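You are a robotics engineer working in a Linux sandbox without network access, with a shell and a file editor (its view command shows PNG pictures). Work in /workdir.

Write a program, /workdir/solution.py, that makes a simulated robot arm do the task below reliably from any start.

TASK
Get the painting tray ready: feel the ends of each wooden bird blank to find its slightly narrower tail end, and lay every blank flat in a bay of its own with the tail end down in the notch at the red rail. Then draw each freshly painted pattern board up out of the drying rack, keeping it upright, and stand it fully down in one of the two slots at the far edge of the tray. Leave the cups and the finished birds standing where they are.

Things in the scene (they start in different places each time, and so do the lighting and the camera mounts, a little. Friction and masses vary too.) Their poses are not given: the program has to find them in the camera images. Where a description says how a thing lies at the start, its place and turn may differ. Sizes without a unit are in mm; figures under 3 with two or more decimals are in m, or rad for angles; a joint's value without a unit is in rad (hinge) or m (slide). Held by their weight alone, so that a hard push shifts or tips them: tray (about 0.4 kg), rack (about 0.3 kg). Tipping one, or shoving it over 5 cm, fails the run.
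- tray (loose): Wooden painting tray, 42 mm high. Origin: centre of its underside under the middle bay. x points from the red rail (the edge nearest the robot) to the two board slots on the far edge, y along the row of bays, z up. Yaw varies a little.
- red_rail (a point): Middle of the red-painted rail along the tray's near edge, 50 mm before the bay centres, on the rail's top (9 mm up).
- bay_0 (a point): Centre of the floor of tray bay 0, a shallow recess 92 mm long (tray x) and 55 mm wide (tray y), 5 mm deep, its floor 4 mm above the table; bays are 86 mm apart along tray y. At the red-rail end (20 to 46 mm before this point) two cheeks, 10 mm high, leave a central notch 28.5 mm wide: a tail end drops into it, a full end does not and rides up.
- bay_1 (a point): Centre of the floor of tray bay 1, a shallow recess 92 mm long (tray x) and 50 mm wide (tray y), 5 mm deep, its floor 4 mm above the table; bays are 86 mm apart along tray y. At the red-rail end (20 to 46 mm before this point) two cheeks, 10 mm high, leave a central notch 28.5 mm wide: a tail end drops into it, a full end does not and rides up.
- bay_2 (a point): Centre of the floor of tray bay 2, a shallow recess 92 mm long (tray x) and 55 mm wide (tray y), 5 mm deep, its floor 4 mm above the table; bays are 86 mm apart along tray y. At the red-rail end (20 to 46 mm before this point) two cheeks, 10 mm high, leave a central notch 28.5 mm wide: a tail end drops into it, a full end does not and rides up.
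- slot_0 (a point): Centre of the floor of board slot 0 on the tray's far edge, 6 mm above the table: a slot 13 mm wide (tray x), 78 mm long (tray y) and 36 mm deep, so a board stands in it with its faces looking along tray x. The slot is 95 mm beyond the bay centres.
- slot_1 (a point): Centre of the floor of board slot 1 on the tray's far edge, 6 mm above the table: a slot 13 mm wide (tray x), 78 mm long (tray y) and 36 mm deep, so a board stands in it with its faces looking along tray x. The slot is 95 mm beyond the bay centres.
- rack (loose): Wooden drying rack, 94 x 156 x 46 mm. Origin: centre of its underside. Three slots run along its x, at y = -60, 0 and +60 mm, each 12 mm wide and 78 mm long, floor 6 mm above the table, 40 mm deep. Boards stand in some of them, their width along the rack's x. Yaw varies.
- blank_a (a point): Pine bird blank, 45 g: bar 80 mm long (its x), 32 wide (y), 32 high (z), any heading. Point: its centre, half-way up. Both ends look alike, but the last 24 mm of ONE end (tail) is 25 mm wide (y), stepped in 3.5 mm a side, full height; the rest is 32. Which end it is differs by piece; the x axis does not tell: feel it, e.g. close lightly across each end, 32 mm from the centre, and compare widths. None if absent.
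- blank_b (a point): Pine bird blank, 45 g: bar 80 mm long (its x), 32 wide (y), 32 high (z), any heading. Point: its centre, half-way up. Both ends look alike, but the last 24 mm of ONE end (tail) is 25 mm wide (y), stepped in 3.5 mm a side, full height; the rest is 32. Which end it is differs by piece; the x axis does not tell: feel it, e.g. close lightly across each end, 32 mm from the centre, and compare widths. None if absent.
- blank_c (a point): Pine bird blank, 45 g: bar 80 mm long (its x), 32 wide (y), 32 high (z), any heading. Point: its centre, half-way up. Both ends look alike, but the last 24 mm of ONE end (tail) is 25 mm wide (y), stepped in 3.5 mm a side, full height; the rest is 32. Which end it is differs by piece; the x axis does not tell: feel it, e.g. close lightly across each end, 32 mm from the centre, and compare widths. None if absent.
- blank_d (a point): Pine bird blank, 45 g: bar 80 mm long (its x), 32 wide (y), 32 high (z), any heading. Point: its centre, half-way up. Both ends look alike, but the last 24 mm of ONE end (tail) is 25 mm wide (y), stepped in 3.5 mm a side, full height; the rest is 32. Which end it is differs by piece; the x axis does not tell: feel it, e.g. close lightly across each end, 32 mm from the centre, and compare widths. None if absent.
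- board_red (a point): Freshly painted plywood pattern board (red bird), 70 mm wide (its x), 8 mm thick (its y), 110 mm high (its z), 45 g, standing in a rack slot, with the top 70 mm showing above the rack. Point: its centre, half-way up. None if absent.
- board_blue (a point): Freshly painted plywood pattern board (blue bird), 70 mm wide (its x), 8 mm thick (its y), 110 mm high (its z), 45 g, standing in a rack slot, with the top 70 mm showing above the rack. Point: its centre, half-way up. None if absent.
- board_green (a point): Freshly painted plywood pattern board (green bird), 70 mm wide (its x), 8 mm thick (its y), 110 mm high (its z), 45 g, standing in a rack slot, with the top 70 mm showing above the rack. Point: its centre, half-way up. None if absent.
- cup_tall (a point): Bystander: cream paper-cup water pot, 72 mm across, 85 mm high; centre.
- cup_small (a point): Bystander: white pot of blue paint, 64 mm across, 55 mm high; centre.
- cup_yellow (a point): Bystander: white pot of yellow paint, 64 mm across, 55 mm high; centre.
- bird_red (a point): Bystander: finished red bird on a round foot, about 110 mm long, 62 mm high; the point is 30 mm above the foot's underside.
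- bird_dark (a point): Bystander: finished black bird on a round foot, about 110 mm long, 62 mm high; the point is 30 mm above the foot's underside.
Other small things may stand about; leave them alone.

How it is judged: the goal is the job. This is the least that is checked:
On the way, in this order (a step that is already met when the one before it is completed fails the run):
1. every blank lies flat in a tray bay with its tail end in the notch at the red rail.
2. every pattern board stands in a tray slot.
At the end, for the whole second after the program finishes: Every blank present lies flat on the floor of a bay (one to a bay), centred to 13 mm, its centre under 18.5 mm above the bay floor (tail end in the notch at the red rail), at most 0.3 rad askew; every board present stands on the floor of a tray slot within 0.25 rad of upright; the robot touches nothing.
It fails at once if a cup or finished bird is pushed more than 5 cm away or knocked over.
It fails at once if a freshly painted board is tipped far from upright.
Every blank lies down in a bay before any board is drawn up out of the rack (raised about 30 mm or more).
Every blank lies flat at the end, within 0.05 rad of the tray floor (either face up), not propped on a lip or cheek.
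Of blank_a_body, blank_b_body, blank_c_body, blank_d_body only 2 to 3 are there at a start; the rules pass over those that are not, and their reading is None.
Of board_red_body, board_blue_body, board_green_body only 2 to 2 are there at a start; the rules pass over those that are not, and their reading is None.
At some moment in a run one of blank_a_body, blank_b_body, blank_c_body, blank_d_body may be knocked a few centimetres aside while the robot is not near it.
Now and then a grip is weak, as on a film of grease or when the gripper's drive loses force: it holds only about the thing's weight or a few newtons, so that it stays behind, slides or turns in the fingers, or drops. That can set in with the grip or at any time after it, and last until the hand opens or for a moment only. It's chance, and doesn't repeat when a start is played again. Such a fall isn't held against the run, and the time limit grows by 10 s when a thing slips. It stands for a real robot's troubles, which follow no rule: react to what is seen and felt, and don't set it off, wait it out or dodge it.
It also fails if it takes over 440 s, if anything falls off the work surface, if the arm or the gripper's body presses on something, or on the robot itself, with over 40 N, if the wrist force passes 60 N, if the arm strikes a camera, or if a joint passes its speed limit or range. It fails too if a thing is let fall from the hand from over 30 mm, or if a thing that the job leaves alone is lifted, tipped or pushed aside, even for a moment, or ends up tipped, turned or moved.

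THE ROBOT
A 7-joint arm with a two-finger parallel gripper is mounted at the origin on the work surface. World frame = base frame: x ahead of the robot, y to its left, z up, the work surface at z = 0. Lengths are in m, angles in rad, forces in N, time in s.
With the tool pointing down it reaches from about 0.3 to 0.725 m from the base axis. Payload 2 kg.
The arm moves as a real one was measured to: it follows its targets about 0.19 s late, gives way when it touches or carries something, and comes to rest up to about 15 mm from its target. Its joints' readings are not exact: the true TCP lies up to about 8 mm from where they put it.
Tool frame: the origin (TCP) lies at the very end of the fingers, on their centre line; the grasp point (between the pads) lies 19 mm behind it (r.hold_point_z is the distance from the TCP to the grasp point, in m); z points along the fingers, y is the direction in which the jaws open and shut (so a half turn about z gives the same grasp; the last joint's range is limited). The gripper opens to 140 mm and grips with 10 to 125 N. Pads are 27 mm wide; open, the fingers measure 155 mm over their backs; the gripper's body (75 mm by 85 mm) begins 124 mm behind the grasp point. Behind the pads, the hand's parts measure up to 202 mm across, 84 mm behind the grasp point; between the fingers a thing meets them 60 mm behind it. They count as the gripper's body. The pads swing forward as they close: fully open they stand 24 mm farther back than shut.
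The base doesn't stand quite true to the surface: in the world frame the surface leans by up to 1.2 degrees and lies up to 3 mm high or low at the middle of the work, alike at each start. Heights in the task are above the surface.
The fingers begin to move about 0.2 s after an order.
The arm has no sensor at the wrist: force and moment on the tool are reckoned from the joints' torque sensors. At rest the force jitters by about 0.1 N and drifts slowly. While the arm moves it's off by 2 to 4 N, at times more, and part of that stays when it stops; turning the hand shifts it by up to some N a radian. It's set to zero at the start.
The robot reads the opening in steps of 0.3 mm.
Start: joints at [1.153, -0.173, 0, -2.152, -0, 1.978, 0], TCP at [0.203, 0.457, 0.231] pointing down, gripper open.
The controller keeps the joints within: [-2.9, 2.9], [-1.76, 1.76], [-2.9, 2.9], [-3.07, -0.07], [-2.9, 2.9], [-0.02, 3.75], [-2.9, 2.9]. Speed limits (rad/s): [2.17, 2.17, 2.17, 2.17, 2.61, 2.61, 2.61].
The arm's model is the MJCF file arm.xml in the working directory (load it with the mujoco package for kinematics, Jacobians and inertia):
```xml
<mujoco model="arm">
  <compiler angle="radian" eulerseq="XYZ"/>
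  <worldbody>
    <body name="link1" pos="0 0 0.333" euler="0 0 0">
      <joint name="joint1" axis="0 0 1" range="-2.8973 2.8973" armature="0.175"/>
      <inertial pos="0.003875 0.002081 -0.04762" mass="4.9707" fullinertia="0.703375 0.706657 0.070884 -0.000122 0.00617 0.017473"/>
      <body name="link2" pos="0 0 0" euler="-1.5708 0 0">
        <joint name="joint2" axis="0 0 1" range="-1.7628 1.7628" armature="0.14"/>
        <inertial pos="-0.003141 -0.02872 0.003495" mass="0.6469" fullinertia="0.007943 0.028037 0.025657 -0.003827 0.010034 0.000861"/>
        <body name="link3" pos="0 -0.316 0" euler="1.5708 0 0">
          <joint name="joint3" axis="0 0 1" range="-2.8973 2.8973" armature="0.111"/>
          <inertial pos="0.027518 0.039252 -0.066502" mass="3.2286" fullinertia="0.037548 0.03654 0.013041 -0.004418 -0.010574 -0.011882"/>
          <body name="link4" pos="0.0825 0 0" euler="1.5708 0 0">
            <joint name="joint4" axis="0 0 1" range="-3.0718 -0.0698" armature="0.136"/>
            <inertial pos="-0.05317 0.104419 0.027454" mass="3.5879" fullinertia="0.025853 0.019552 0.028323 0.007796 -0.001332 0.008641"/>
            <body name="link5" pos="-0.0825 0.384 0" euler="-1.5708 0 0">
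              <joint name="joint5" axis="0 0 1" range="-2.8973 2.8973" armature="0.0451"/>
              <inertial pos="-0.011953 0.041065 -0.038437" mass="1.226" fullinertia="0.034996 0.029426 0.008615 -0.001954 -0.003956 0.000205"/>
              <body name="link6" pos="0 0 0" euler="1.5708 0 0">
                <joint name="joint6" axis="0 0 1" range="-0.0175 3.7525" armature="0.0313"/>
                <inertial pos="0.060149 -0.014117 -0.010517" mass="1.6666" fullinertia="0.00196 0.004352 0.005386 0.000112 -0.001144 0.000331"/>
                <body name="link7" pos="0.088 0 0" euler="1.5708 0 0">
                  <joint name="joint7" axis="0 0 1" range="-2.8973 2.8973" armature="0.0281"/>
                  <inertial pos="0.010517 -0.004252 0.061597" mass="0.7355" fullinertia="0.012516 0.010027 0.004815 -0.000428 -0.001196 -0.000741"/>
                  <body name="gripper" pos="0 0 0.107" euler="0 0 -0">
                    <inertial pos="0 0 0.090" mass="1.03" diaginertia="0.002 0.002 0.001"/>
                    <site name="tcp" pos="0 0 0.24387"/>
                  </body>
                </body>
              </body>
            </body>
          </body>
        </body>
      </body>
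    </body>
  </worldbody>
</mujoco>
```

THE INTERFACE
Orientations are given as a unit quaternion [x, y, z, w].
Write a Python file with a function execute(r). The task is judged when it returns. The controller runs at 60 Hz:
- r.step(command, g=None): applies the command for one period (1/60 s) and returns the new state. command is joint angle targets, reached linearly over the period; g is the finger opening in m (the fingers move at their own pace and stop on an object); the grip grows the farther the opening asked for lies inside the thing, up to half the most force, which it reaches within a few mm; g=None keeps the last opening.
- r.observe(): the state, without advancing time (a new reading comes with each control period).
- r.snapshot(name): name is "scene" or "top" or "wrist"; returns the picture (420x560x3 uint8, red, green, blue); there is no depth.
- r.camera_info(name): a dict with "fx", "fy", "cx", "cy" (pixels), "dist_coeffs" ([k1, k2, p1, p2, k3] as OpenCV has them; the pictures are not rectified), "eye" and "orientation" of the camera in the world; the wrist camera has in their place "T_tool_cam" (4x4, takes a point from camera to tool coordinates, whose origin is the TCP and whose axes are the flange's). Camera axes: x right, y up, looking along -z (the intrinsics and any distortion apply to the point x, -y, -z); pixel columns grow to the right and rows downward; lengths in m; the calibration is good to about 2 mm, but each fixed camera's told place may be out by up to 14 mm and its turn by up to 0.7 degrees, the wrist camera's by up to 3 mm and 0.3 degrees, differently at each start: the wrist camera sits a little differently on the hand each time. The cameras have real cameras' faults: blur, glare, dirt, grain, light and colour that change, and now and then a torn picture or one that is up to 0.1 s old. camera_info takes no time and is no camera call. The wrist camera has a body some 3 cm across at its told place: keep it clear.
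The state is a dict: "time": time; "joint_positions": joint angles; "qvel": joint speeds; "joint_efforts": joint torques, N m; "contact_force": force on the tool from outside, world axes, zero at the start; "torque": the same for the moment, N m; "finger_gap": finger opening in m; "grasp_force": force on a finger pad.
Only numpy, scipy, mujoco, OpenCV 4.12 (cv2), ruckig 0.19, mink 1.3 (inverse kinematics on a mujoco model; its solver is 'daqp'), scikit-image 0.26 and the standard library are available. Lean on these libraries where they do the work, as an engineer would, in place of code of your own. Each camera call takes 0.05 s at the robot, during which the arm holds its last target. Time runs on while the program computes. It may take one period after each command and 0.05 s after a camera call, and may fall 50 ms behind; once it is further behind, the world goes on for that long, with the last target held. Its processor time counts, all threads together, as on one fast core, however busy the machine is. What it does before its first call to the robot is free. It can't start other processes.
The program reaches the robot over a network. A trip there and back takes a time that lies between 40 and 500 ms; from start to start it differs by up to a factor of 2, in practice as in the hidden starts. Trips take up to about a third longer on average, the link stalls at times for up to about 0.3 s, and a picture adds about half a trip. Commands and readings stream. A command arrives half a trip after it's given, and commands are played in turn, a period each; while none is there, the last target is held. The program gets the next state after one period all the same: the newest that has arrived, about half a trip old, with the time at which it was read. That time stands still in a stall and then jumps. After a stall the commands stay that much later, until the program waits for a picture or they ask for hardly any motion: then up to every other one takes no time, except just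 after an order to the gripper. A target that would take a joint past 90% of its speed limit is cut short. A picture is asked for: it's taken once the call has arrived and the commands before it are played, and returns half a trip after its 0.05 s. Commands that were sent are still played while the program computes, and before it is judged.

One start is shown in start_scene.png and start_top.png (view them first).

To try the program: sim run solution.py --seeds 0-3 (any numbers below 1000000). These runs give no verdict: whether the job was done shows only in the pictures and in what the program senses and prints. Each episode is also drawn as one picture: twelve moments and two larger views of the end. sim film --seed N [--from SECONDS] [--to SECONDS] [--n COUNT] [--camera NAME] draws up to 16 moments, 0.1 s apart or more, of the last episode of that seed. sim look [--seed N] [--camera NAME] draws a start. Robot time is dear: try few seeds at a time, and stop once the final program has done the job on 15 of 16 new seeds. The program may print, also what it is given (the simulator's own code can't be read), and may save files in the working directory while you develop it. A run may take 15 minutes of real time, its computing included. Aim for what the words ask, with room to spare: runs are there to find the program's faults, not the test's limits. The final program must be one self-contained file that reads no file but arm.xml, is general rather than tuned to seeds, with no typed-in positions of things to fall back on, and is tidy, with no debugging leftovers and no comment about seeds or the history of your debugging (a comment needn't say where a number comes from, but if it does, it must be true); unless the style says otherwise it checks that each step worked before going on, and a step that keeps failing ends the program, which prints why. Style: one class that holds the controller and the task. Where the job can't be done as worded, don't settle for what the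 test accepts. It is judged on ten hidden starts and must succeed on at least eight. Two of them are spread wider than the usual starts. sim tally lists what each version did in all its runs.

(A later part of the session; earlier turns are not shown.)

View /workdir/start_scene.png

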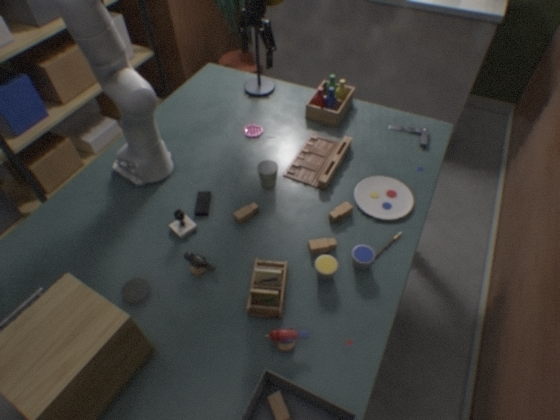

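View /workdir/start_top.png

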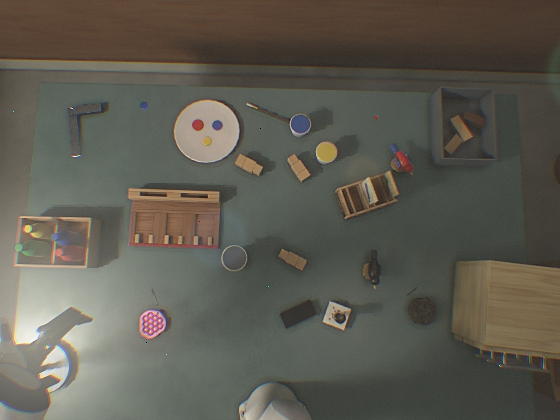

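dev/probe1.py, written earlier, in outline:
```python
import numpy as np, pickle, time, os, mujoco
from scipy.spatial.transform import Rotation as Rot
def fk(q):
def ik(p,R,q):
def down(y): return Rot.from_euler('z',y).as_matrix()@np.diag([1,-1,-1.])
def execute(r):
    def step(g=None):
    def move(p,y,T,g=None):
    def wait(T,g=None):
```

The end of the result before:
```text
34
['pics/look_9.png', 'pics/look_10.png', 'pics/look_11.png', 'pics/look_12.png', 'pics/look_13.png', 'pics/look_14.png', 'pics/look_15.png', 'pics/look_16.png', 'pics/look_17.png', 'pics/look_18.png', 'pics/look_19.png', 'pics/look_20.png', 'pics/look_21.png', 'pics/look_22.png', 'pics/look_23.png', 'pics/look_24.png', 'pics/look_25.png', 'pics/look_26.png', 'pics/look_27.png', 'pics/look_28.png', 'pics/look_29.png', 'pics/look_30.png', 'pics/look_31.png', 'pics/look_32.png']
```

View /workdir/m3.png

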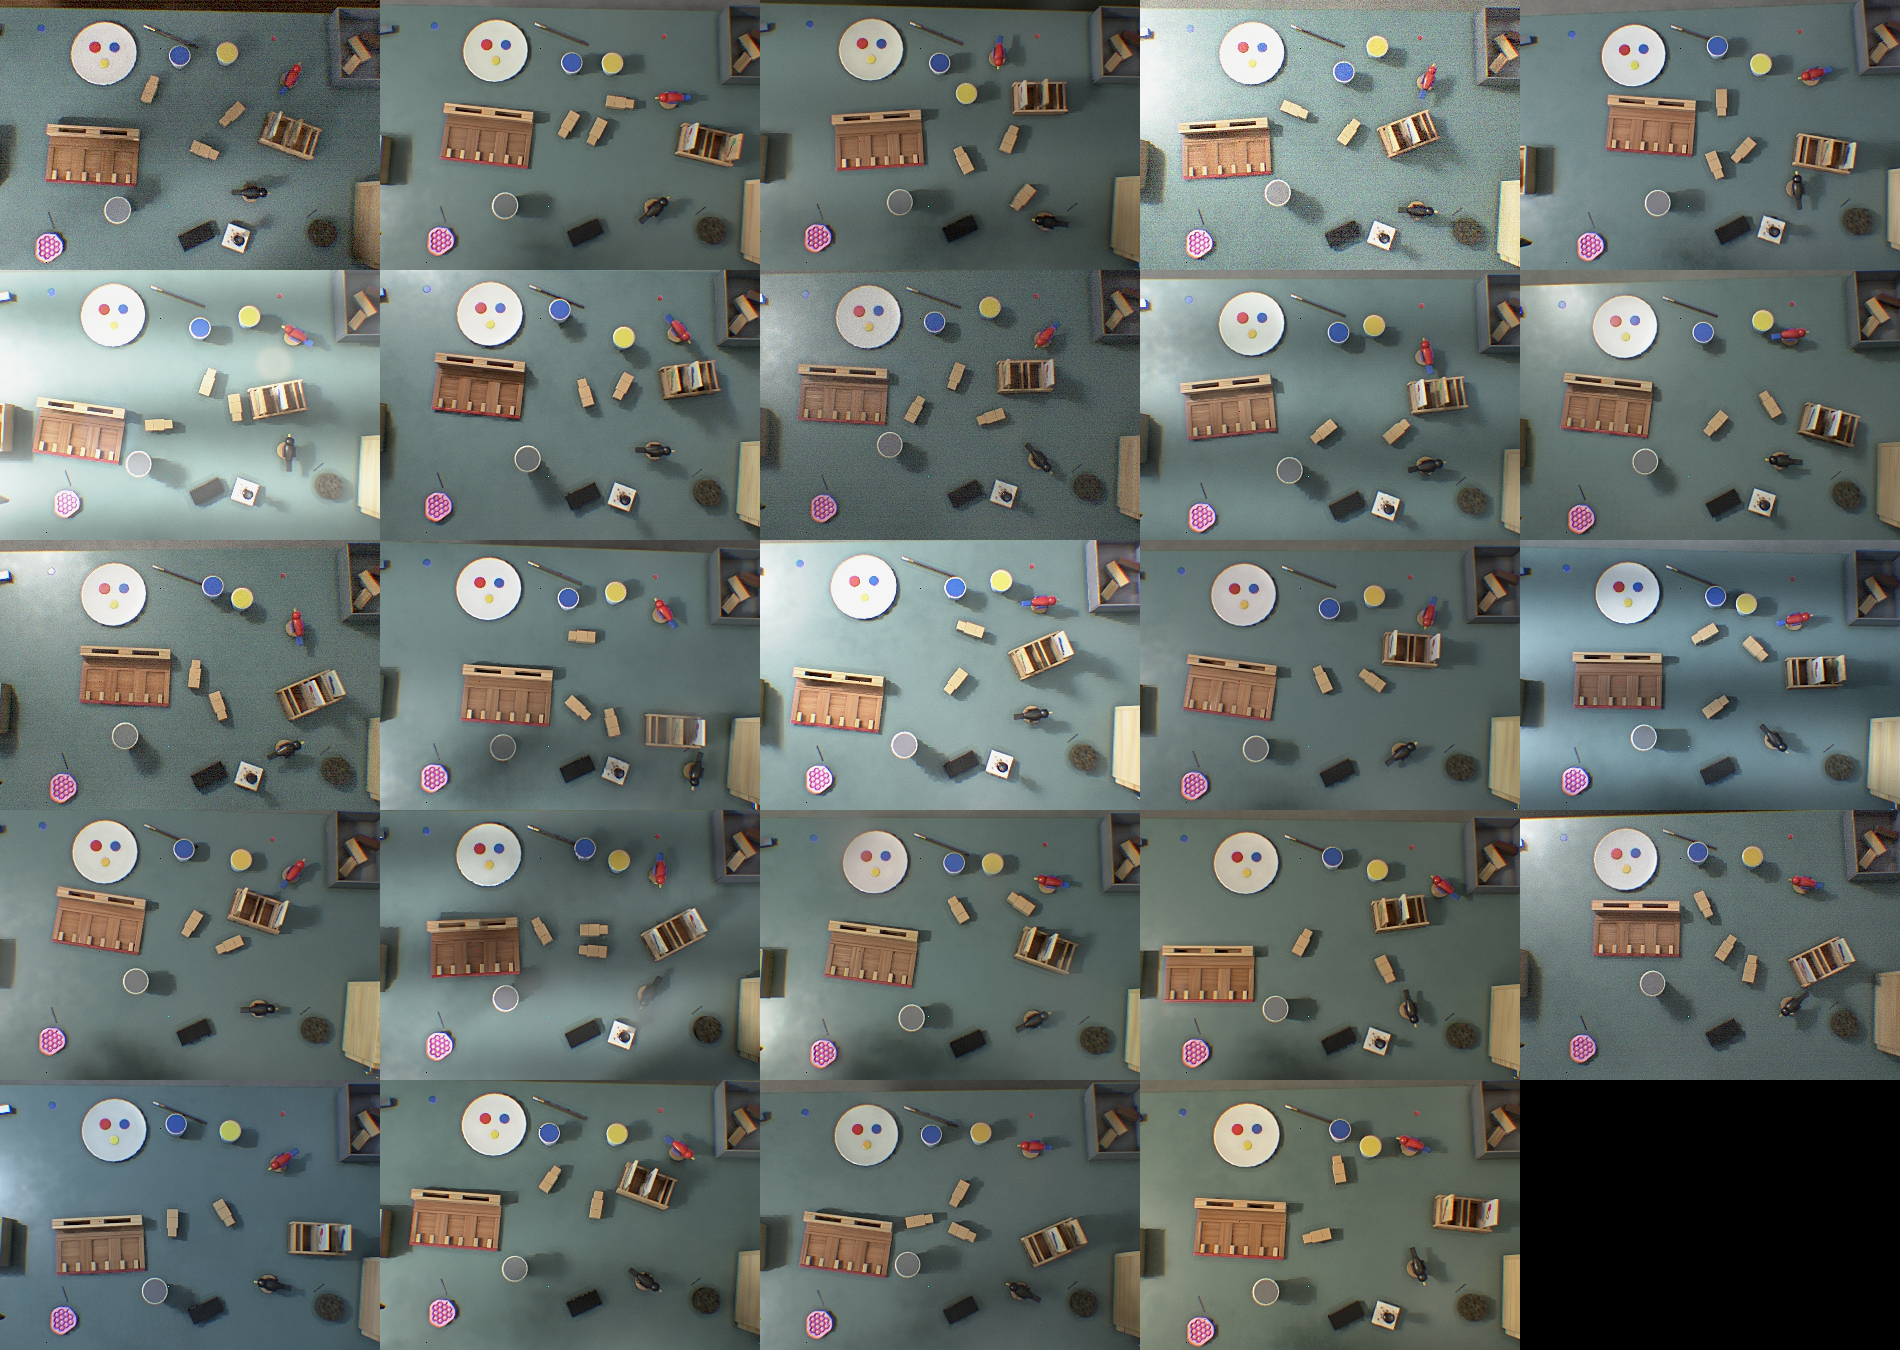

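```bash
cd /workdir; cat > dev/vis.py <<'E'
import numpy as np, cv2, itertools
from types import SimpleNamespace
from scipy.spatial.transform import Rotation
from scipy.ndimage import map_coordinates
MM=1e-3
def pose(x=0.,y=0.,z=0.,yaw=0.):
    T=np.eye(4); c,s=np.cos(yaw),np.sin(yaw); T[:2,:2]=[[c,-s],[s,c]]; T[:3,3]=x,y,z; return T
def nudge(d):
    T=np.eye(4); T[:3,:3]=Rotation.from_rotvec(d[3:]).as_matrix(); T[:3,3]=d[:3]; return T
def apply(T,p): return p@T[:3,:3].T+T[:3,3]
def outline(x0,x1,y0,y1,z):
    c=[(x0,y0,z),(x1,y0,z),(x1,y1,z),(x0,y1,z)]
    return [(c[i],c[(i+1)%4]) for i in range(4)]
def box_edges(x0,x1,y0,y1,z0,z1):
    return outline(x0,x1,y0,y1,z0)+outline(x0,x1,y0,y1,z1)+[((x,y,z0),(x,y,z1)) for x in (x0,x1) for y in (y0,y1)]
def shape(edges,boxes,step):
    P=[];D=[];E=[]
    for i,(a,b) in enumerate(np.array(edges,float)):
        L=np.linalg.norm(b-a); n=max(1,int((L-3)/step+.5)); u=(1.5+(np.arange(n)+.5)/n*(L-3))/L
        P.append(a+u[:,None]*(b-a)); D.append(np.tile((b-a)/L,(n,1))); E+=[i]*n
    return SimpleNamespace(points=np.vstack(P)*MM,along=np.vstack(D),boxes=np.array(boxes,float).reshape(-1,3,2)*MM,edge=np.array(E),edges=edges)
def tray_shape():
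    boxes=[(-54,109.5,-131,131,0,4),(-54,-46,-131,131,0,9),(80.5,109.5,-131,131,0,42)]
    e=outline(-54,-46,-131,131,9)[:2]+outline(-54,-46,-131,131,9)[2:]
    e+=[((-46,y,9),(54,y,9)) for y in(-131,131)]
    e+=outline(80.5,109.5,-131,131,42)
    for y in(-60,60): e+=outline(88.5,101.5,y-39,y+39,42)
    for y in(-86,0,86):
        for s in(-1,1):
            a,b=sorted((y+s*14.25,y+s*26)); boxes.append((-46,-20,a,b,0,14))
            e+=[((-46,a,14),(-20,a,14)),((-46,b,14),(-20,b,14)),((-20,a,14),(-20,b,14))]
    e+=[((-18,y,9),(46,y,9)) for y in(-116,-61,-25,25,61,116)]
    return shape(e,boxes,4)
def rack_shape():
    boxes=[(39,45,-78,78,0,46),(-45,-39,-78,78,0,46)]
    e=outline(39,45,-78,78,46)+outline(-45,-39,-78,78,46)
    for y in(-60,0,60):
        for a in(y-11,y+6):
            boxes.append((-39,39,a,a+5,0,46)); e+=[((-39,b,46),(39,b,46)) for b in(a,a+5)]
    return shape(e,boxes,4)
def blank_shape():
    c=[(-40,-12.5),(-16,-12.5),(-16,-16),(40,-16),(40,16),(-16,16),(-16,12.5),(-40,12.5)]
    e=[((*a,z),(*b,z)) for a,b in zip(c,c[1:]+c[:1]) for z in(0,32) if np.hypot(a[0]-b[0],a[1]-b[1])>5]
    e+=[((*c[i],0),(*c[i],32)) for i in(0,2,3,4,5,7)]
    return shape(e,[(-40,-16,-12.5,12.5,0,32),(-16,40,-16,16,0,32)],2.5)
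def board_shape():
    b=(-35,35,-4,4,0,110); return shape(box_edges(*b),[b],2.5)
def swing(g): # pad tip distance behind the TCP
    a=np.arcsin(np.sin(np.radians(-2.8))+g/2/.1); return .1*(np.cos(np.radians(2.8))-np.cos(a))
def pad_shape(g):
    z=-swing(g)/MM; h=g/2/MM; e=[];boxes=[]
    for s in(-1,1):
        i,o=s*h,s*(h+7.5); boxes.append((-13.5,13.5,*sorted((i,o)),z-65,z))
        e+=[((-13.5,i,z),(-13.5,o,z)),((-13.5,i,z),(13.5,i,z)),((-13.5,o,z),(-13.5,o,z-30)),((13.5,i,z),(13.5,i,z-30))]
    return shape(e,boxes,1.5)
def make_view(img,info,tool=None,gap=0):
    K=np.array([[info['fx'],0,info['cx']],[0,info['fy'],info['cy']],[0,0,1]])
    im=cv2.remap(img,*cv2.initUndistortRectifyMap(K,np.array(info['dist_coeffs']),None,K,img.shape[1::-1],cv2.CV_32FC1),cv2.INTER_CUBIC,borderMode=cv2.BORDER_REPLICATE).astype('f4')
    if tool is None:
        T=np.eye(4); T[:3,:3]=Rotation.from_quat(info['orientation']).as_matrix(); T[:3,3]=info['eye']
    else: T=tool@info['T_tool_cam']
    T=T@np.diag([1,-1,-1,1.])
    sm=cv2.GaussianBlur(im,(0,0),.7); L=np.log(sm+40)
    f=np.dstack([L.mean(2),1.5*(L[...,0]-L[...,2]),1.5*(L[...,0]-L[...,1])])
    return SimpleNamespace(rgb=im,K=K,T=T,feat=f,tool=tool,gap=gap)
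def project(v,p):
    c=apply(np.linalg.inv(v.T),p); return c[...,:2]/c[...,2:]*np.diag(v.K)[:2]+v.K[:2,2]
def hidden(eye,p,boxes):
    d=(eye-p)[:,None]; d=np.where(abs(d)<1e-9,1e-9,d)
    a=(boxes[:,:,0]+2e-5-p[:,None])/d; b=(boxes[:,:,1]-2e-5-p[:,None])/d
    lo=np.minimum(a,b).max(2); hi=np.maximum(a,b).min(2)
    return ((hi>np.maximum(lo,0))&(lo<1)).any(1)
def hand_boxes(g):
    h=g/2/MM; z=-swing(g)/MM; B=[(-40,40,-45,45,-240,-140)]
    for s in(-1,1):
        B+=[(-15.5,15.5,*sorted((s*(h-2),s*(h+10))),z-70,z+2),(-17,17,*sorted((s*(h-2),s*(h+34))),z-90,z-60)]
        for k in range(4):
            a=h*(1-k/4)+5*k/4
            B.append((-22,22,*sorted((s*(a-h/4),s*max(h+34,70))),z-90-15*(k+1),z-85-15*k))
    return np.array(B,float).reshape(-1,3,2)*MM
def visible(v,sh,T,others=(),hand=True):
    p=apply(T,sh.points); uv=project(v,p); ok=(uv>8).all(1)&(uv<[551,411]).all(1)
    blockers=[(sh.boxes,T)]+[(s.boxes,S) for s,S in others]
    if hand and v.tool is not None: blockers.append((hand_boxes(v.gap),v.tool))
    for B,S in blockers:
        Si=np.linalg.inv(S); ok&=~hidden(apply(Si,v.T[:3,3]),apply(Si,p),B)
    return ok
def normals(v,sh,T,k):
    uv=project(v,apply(T,sh.points[k])); t=project(v,apply(T,sh.points[k]+MM*sh.along[k]))-uv
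    t/=np.linalg.norm(t,axis=1,keepdims=True)+1e-9
    return uv,t,np.c_[-t[:,1],t[:,0]]
def fit(v,sh,T0,sigma,others=(),hand=True,reaches=(4,3,2,1.5,1.5)):
    d=np.zeros(6); sigma=np.array(sigma,float)+1e-7
    for reach in reaches:
        T=T0@nudge(d); k=visible(v,sh,T,others,hand)
        if k.sum()<12: return SimpleNamespace(T=T0,support=0,d=d,n=0)
        uv,t,n=normals(v,sh,T,k); s=np.arange(-reach-1,reach+1.01,.25)
        prof=0
        for a in(-1.5,0,1.5):
            q=(uv[:,None]+s[:,None]*n[:,None]+a*t[:,None]).astype('f4'); prof=prof+cv2.remap(v.feat,q[...,0],q[...,1],cv2.INTER_CUBIC)/3
        g=np.linalg.norm(prof[:,4:]-prof[:,:-4],axis=2); s=s[2:-2]
        peak=(g[:,1:-1]>=g[:,:-2])&(g[:,1:-1]>g[:,2:])
        i=(peak*g[:,1:-1]*np.exp(-.5*(s[1:-1]/reach)**2)).argmax(1)+1; r=np.arange(len(i))
        a,b,c=g[r,i-1],g[r,i],g[r,i+1]; off=s[i]+.25*np.clip(.5*(a-c)/np.minimum(a-2*b+c,-1e-9),-1,1)
        w0=peak[r,i-1]*np.clip((b-.02)/.06,0,1)
        J=np.stack([((project(v,apply(T0@nudge(d+1e-5*e),sh.points[k]))-uv)*n).sum(1)/1e-5 for e in np.eye(6)],1)
        step=np.zeros(6)
        for it in range(5):
            res=off-J@step; w=w0/(1+(res/(reach*(.35 if it else 1)))**2)
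            step=np.linalg.solve((J.T*w)@J+np.diag(sigma**-2),(J.T*w)@off-d/sigma**2)
        d=d+step
    res=off-J@step
    return SimpleNamespace(T=T0@nudge(d),d=d,support=float(np.mean(w0*(abs(res)<.9))),n=int(k.sum()),uv=uv,nrm=n,res=res,w=w0,k=k)
def search(v,sh,T0,span,turn,step=2*MM,others=()):
    gx,gy=(cv2.Sobel(v.feat,-1,*o,scale=1/8) for o in((1,0),(0,1)))
    xx,yy,xy=(gx*gx).sum(2),(gy*gy).sum(2),(gx*gy).sum(2)
    field=cv2.GaussianBlur(np.dstack([xx-yy,2*xy])/(xx+yy+.05**2)[...,None],(0,0),1)
    a=np.arange(-span,span+1e-6,step); G=np.array(list(itertools.product(a,a)))
    dyaw=step/np.hypot(*sh.points[:,:2].T).max()*1.3; best=(-1,T0)
    k=np.flatnonzero(visible(v,sh,T0,others)); k=k[::max(1,len(k)//150)]
    for yaw in np.linspace(-turn,turn,2*int(turn/dyaw+.999)+1):
        T=T0@pose(yaw=yaw); uv,t,n=normals(v,sh,T,k)
        J=np.stack([(project(v,apply(T@pose(*e*MM),sh.points[k]))-uv)/MM for e in np.eye(2)],1)
        q=(uv[:,None]+G@J).astype('f4'); f=cv2.remap(field,q[...,0],q[...,1],cv2.INTER_LINEAR)
        sc=(f[...,0]*(n[:,:1]**2-n[:,1:]**2)+f[...,1]*2*n[:,:1]*n[:,1:]).mean(0); i=sc.argmax()
        if sc[i]>best[0]: best=(sc[i],T@pose(*G[i]))
    return best
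def draw(v,fits,k=3):
    o=cv2.resize(np.clip(v.rgb[...,::-1],0,255).astype('u1'),None,fx=k,fy=k,interpolation=cv2.INTER_CUBIC)
    for f in fits:
        if not f.n: continue
        for u,r,w in zip(f.uv,f.res,f.w): cv2.circle(o,tuple(((u+.5)*k-.5).round().astype(int)),1,(0,255,0) if abs(r)<.9 and w>.5 else (255,0,255),-1)
    return o
E
cat > dev/a7.py <<'E'
import sys; sys.path.insert(0,'dev')
from probe1 import fk,pickle,time
from vis import *
np.set_printoptions(precision=2,suppress=True,linewidth=200)
def views(fn):
    log,pics,info=pickle.load(open(fn,'rb')); V=[]
    for n,im,s in pics:
        if n!='wrist': continue
        p,R=fk(s['joint_positions']); T=np.eye(4);T[:3,:3]=R;T[:3,3]=p; V.append(make_view(im,info['wrist'],T,s['finger_gap']))
    return V
show=lambda T:np.r_[T[:3,3]*1000,Rotation.from_matrix(T[:3,:3]).as_euler('zyx',degrees=True)]
def resid(sh,F):
    R={}
    for v,f in F:
        for ax in range(2):
            dn=((project(v,apply(f.T,sh.points[f.k]+MM*np.eye(3)[ax]))-f.uv)*f.nrm).sum(1)
            for e,r,w,dd,al in zip(sh.edge[f.k],f.res,f.w,dn,sh.along[f.k]):
                if w>.5 and abs(al[ax])<.1 and abs(al[2])<.1: R.setdefault((e,ax),{}).setdefault(id(v),[]).append(r/dd)
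    for (e,ax),r in sorted(R.items()): print(sh.edges[e],'xy'[ax],np.array([np.median(x) for x in r.values()]))
if __name__=='__main__':
  FT=[];FR=[];ims=[]
  for fn,ti,t0,ri,r0 in(('data/p1.pkl',(6,7,8),pose(.45,.27,.005,-.13),(10,11),pose(.56,-.34,0,.28)),('data/p2.pkl',(3,4,5),pose(.47,.21,.005,.12),(7,8),pose(.55,-.28,0,.42))):
    V=views(fn)
    for i,v in enumerate(V):
        f=fit(v,pad_shape(v.gap),v.tool,[.003]*3+[0]*3,hand=False,reaches=(6,4,3,2,1.5)); print('pad',v.gap,f.d[:3]*1000,f.support)
    for sh,idx,T0,FF in((tray_shape(),ti,t0,FT),(rack_shape(),ri,r0,FR)):
      for i in idx:
        t=time.time(); sc,T=search(V[i],sh,T0,.03,.15); t1=time.time(); f=fit(V[i],sh,T,[.01,.01,.01,.02,.02,.1]); print(i,round(sc,2),show(f.T),f.support,f.n,t1-t,time.time()-t1); FF.append((V[i],f))
        ims.append(draw(V[i],[f,fit(V[i],pad_shape(V[i].gap),V[i].tool,[.003]*3+[0]*3,hand=False)],2)[:660,160:920])
  resid(tray_shape(),FT); resid(rack_shape(),FR)
  cv2.imwrite('m.png',np.vstack([np.hstack([ims[1],ims[4]]),np.hstack([ims[7],ims[9]])]))
E
python dev/a7.py
```

View /workdir/m.png

```text
pad 0.13992 [ 2.44  0.79 -2.87] 0.6636363863945007
pad 0.099905 [ 2.35  0.57 -2.99] 0.64019775390625
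pad 0.05989 [ 2.63  0.6  -3.06] 0.6181818246841431
pad 0.032064999999999996 [ 2.62  0.78 -0.69] 0.8090909123420715
pad 0.00795 [3.11 1.07 1.31] 0.9868420958518982
pad 0.0 [3.35 0.86 2.07] 1.0
pad 0.13992 [ 2.09  0.21 -1.18] 0.5171294212341309
pad 0.13992 [ 2.54  0.79 -3.01] 0.6471391320228577
pad 0.13992 [ 0.84  0.7  -2.45] 0.6042595505714417
pad 0.05989 [ 2.37  0.55 -1.54] 0.7363636493682861
pad 0.05989 [ 2.48  0.75 -3.2 ] 0.6272727251052856
pad 0.05989 [ 2.03  0.52 -0.8 ] 0.5545454621315002
6 0.72 [450.92 269.63   8.22  -7.81  -0.42   0.34] 0.808682382106781 515 0.08835268020629883 0.024722576141357422
7 0.73 [450.26 269.65   6.59  -7.68  -2.69  -0.25] 0.8112543225288391 513 0.09294342994689941 0.025243759155273438
8 0.72 [450.81 271.04   7.33  -7.63  -2.56   0.09] 0.9475606679916382 436 0.11007308959960938 0.02353215217590332
10 0.34 [ 546.06 -383.16  -11.86   21.11   -0.08    0.58] 0.40571659803390503 357 0.05553150177001953 0.017963886260986328
11 0.3 [ 527.45 -335.24    5.68   14.73   -0.01   -0.09] 0.3483656048774719 365 0.05211067199707031 0.016848087310791016
pad 0.13992 [ 1.89  3.68 -0.97] 0.6727272868156433
pad 0.05989 [ -2.23   0.02 -10.31] 0.24846746027469635
pad 0.0 [2.85 3.39 2.43] 1.0
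pad 0.13992 [ 2.09  3.38 -1.5 ] 0.6385706663131714
pad 0.13992 [ 2.13  3.42 -1.78] 0.6358690857887268
pad 0.13992 [ 1.35  3.14 -2.2 ] 0.6727272868156433
pad 0.13992 [ 2.27  3.44 -1.72] 0.6598023772239685
pad 0.13992 [ 2.58  3.15 -1.02] 0.6874028444290161
pad 0.13992 [ 2.08  3.47 -2.37] 0.5700666308403015
3 0.73 [462.08 226.48   8.73   8.23  -0.54   0.54] 0.9252605438232422 568 0.10536003112792969 0.024645566940307617
4 0.74 [460.88 227.77   7.2    8.39  -1.11   0.67] 0.8814706206321716 535 0.08260440826416016 0.02588939666748047
5 0.74 [463.4  231.34   5.72   8.36  -1.     0.06] 0.8842272162437439 447 0.0830082893371582 0.02228546142578125
7 0.69 [ 549.45 -266.98    5.42   23.69    0.58    0.45] 0.70320063829422 384 0.06577301025390625 0.01905345916748047
8 0.66 [ 545.81 -263.31    5.03   23.52   -0.     -0.2 ] 0.8475747108459473 384 0.06533622741699219 0.0181887149810791
((-54, -131, 9), (-46, -131, 9)) y [-1.51 -1.25  0.56  1.23  1.08  0.9 ]
((-46, -131, 9), (-46, 131, 9)) x [0.7  0.35 0.17 0.1  0.13 0.61]
((-46, 131, 9), (-54, 131, 9)) y [-0.91 -0.46 -0.75 -0.67]
((-54, 131, 9), (-54, -131, 9)) x [-0.38 -0.11 -0.11 -0.43 -0.43 -0.16]
((-46, -131, 9), (54, -131, 9)) y [-1.75 -0.99 -0.5  -0.2  -0.27 -0.27]
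((-46, 131, 9), (54, 131, 9)) y [0.88 0.8  0.01 0.04]
((80.5, -131, 42), (109.5, -131, 42)) y [-0.26 -0.14 -1.03 -0.93]
((109.5, -131, 42), (109.5, 131, 42)) x [2.38 0.91 0.13 0.29 0.37 0.23]
((109.5, 131, 42), (80.5, 131, 42)) y [1.54 0.51 0.17]
((80.5, 131, 42), (80.5, -131, 42)) x [-0.61 -0.25 -0.14 -0.1  -0.09 -0.06]
((88.5, -99, 42), (101.5, -99, 42)) y [1.21 0.43 1.96 1.22]
((101.5, -99, 42), (101.5, -21, 42)) x [-0.58 -0.86 -0.57 -0.22 -0.29 -0.24]
((101.5, -21, 42), (88.5, -21, 42)) y [0.31 0.82 0.51 0.9  1.05 0.66]
((88.5, -21, 42), (88.5, -99, 42)) x [0.68 0.1  0.31 0.58 0.31 0.23]
((88.5, 21, 42), (101.5, 21, 42)) y [-0.59 -0.98 -1.56 -0.65 -0.7  -0.82]
((101.5, 21, 42), (101.5, 99, 42)) x [-0.26 -0.45 -0.49 -0.32 -0.25 -0.18]
((101.5, 99, 42), (88.5, 99, 42)) y [-1.56  0.22 -1.65 -1.65]
((88.5, 99, 42), (88.5, 21, 42)) x [ 0.91  0.54  0.39  0.58  0.26 -1.06]
((-46, -112, 14), (-20, -112, 14)) y [ 0.18 -0.03  0.23  0.66  0.59  0.18]
((-46, -100.25, 14), (-20, -100.25, 14)) y [ 0.77 -0.25  1.36  1.33  0.49]
((-20, -112, 14), (-20, -100.25, 14)) x [ 0.15  0.21  0.31  1.    0.78 -0.67]
((-46, -71.75, 14), (-20, -71.75, 14)) y [-0.19 -0.17  0.22  0.4   0.54  0.07]
((-46, -60, 14), (-20, -60, 14)) y [1.59 1.27 1.48 1.24 1.04 0.55]
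((-20, -71.75, 14), (-20, -60, 14)) x [ 0.48  0.46  0.28  1.22  1.01 -0.34]
((-46, -26, 14), (-20, -26, 14)) y [-0.62 -0.45 -0.3  -0.07 -0.07 -0.51]
((-46, -14.25, 14), (-20, -14.25, 14)) y [1.15 1.33 0.59 0.64 0.63 0.24]
((-20, -26, 14), (-20, -14.25, 14)) x [0.35 0.3  0.52 1.2  0.96 0.6 ]
((-46, 14.25, 14), (-20, 14.25, 14)) y [-0.69 -0.35 -0.16 -0.22 -0.17 -0.56]
((-46, 26, 14), (-20, 26, 14)) y [0.42 0.52 0.37 0.37 0.34 0.15]
((-20, 14.25, 14), (-20, 26, 14)) x [0.51 0.25 0.37 1.21 1.01 0.52]
((-46, 60, 14), (-20, 60, 14)) y [-0.96 -0.67 -0.76 -0.58 -0.72]
((-46, 71.75, 14), (-20, 71.75, 14)) y [-0.02  0.26 -0.37 -0.15 -0.04]
((-20, 60, 14), (-20, 71.75, 14)) x [0.3  0.11 1.25 1.05 0.76]
((-46, 100.25, 14), (-20, 100.25, 14)) y [-1.39 -0.44 -1.05 -0.96]
((-46, 112, 14), (-20, 112, 14)) y [ 0.36  1.08 -0.22 -0.01]
((-20, 100.25, 14), (-20, 112, 14)) x [0.59 0.41 1.46 1.23]
((-18, -116, 9), (46, -116, 9)) y [1.89 1.28 0.1  0.63 0.95 0.22]
((-18, -61, 9), (46, -61, 9)) y [0.04 0.23 0.3  0.92 0.91 0.46]
((-18, -25, 9), (46, -25, 9)) y [ 0.63  0.86  0.16 -0.01  0.04 -0.16]
((-18, 25, 9), (46, 25, 9)) y [-0.31 -0.18 -0.38 -0.04 -0.   -0.07]
((-18, 61, 9), (46, 61, 9)) y [ 0.04  0.12 -0.24 -0.4  -0.33 -0.03]
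((-18, 116, 9), (46, 116, 9)) y [-0.46 -0.23 -0.66 -0.62]
((39, -78, 46), (45, -78, 46)) y [ 1.86 -0.91]
((45, -78, 46), (45, 78, 46)) x [0.6  0.29 0.15 0.01]
((45, 78, 46), (39, 78, 46)) y [ 0.89 -1.09]
((39, 78, 46), (39, -78, 46)) x [ 0.63 -1.22 -0.6  -0.7 ]
((-45, -78, 46), (-39, -78, 46)) y [ 3.39 -0.56]
((-39, -78, 46), (-39, 78, 46)) x [0.13 0.34 0.33 0.18]
((-39, 78, 46), (-45, 78, 46)) y [-1.35  0.37 -1.58]
((-45, 78, 46), (-45, -78, 46)) x [-0.14 -0.2  -0.13  0.25]
((-39, -71, 46), (39, -71, 46)) y [ 0.21  1.09 -0.21]
((-39, -66, 46), (39, -66, 46)) y [-0.41  1.49  2.71 -0.53]
((-39, -54, 46), (39, -54, 46)) y [ 0.69 -0.97  2.5  -0.4 ]
((-39, -49, 46), (39, -49, 46)) y [-0.17  1.02 -1.1   0.75]
((-39, -11, 46), (39, -11, 46)) y [ 0.    0.14 -0.52 -0.29]
((-39, -6, 46), (39, -6, 46)) y [-0.38 -0.54  0.76 -0.11]
((-39, 6, 46), (39, 6, 46)) y [ 0.45  1.89 -0.02  0.63]
((-39, 11, 46), (39, 11, 46)) y [-0.46  0.01 -0.4   0.31]
((-39, 49, 46), (39, 49, 46)) y [ 0.29 -1.63 -0.01]
((-39, 54, 46), (39, 54, 46)) y [ 0.14  0.23 -0.19]
((-39, 66, 46), (39, 66, 46)) y [-0.59  0.09  0.01]
((-39, 71, 46), (39, 71, 46)) y [-0.45  1.58  0.42]
```

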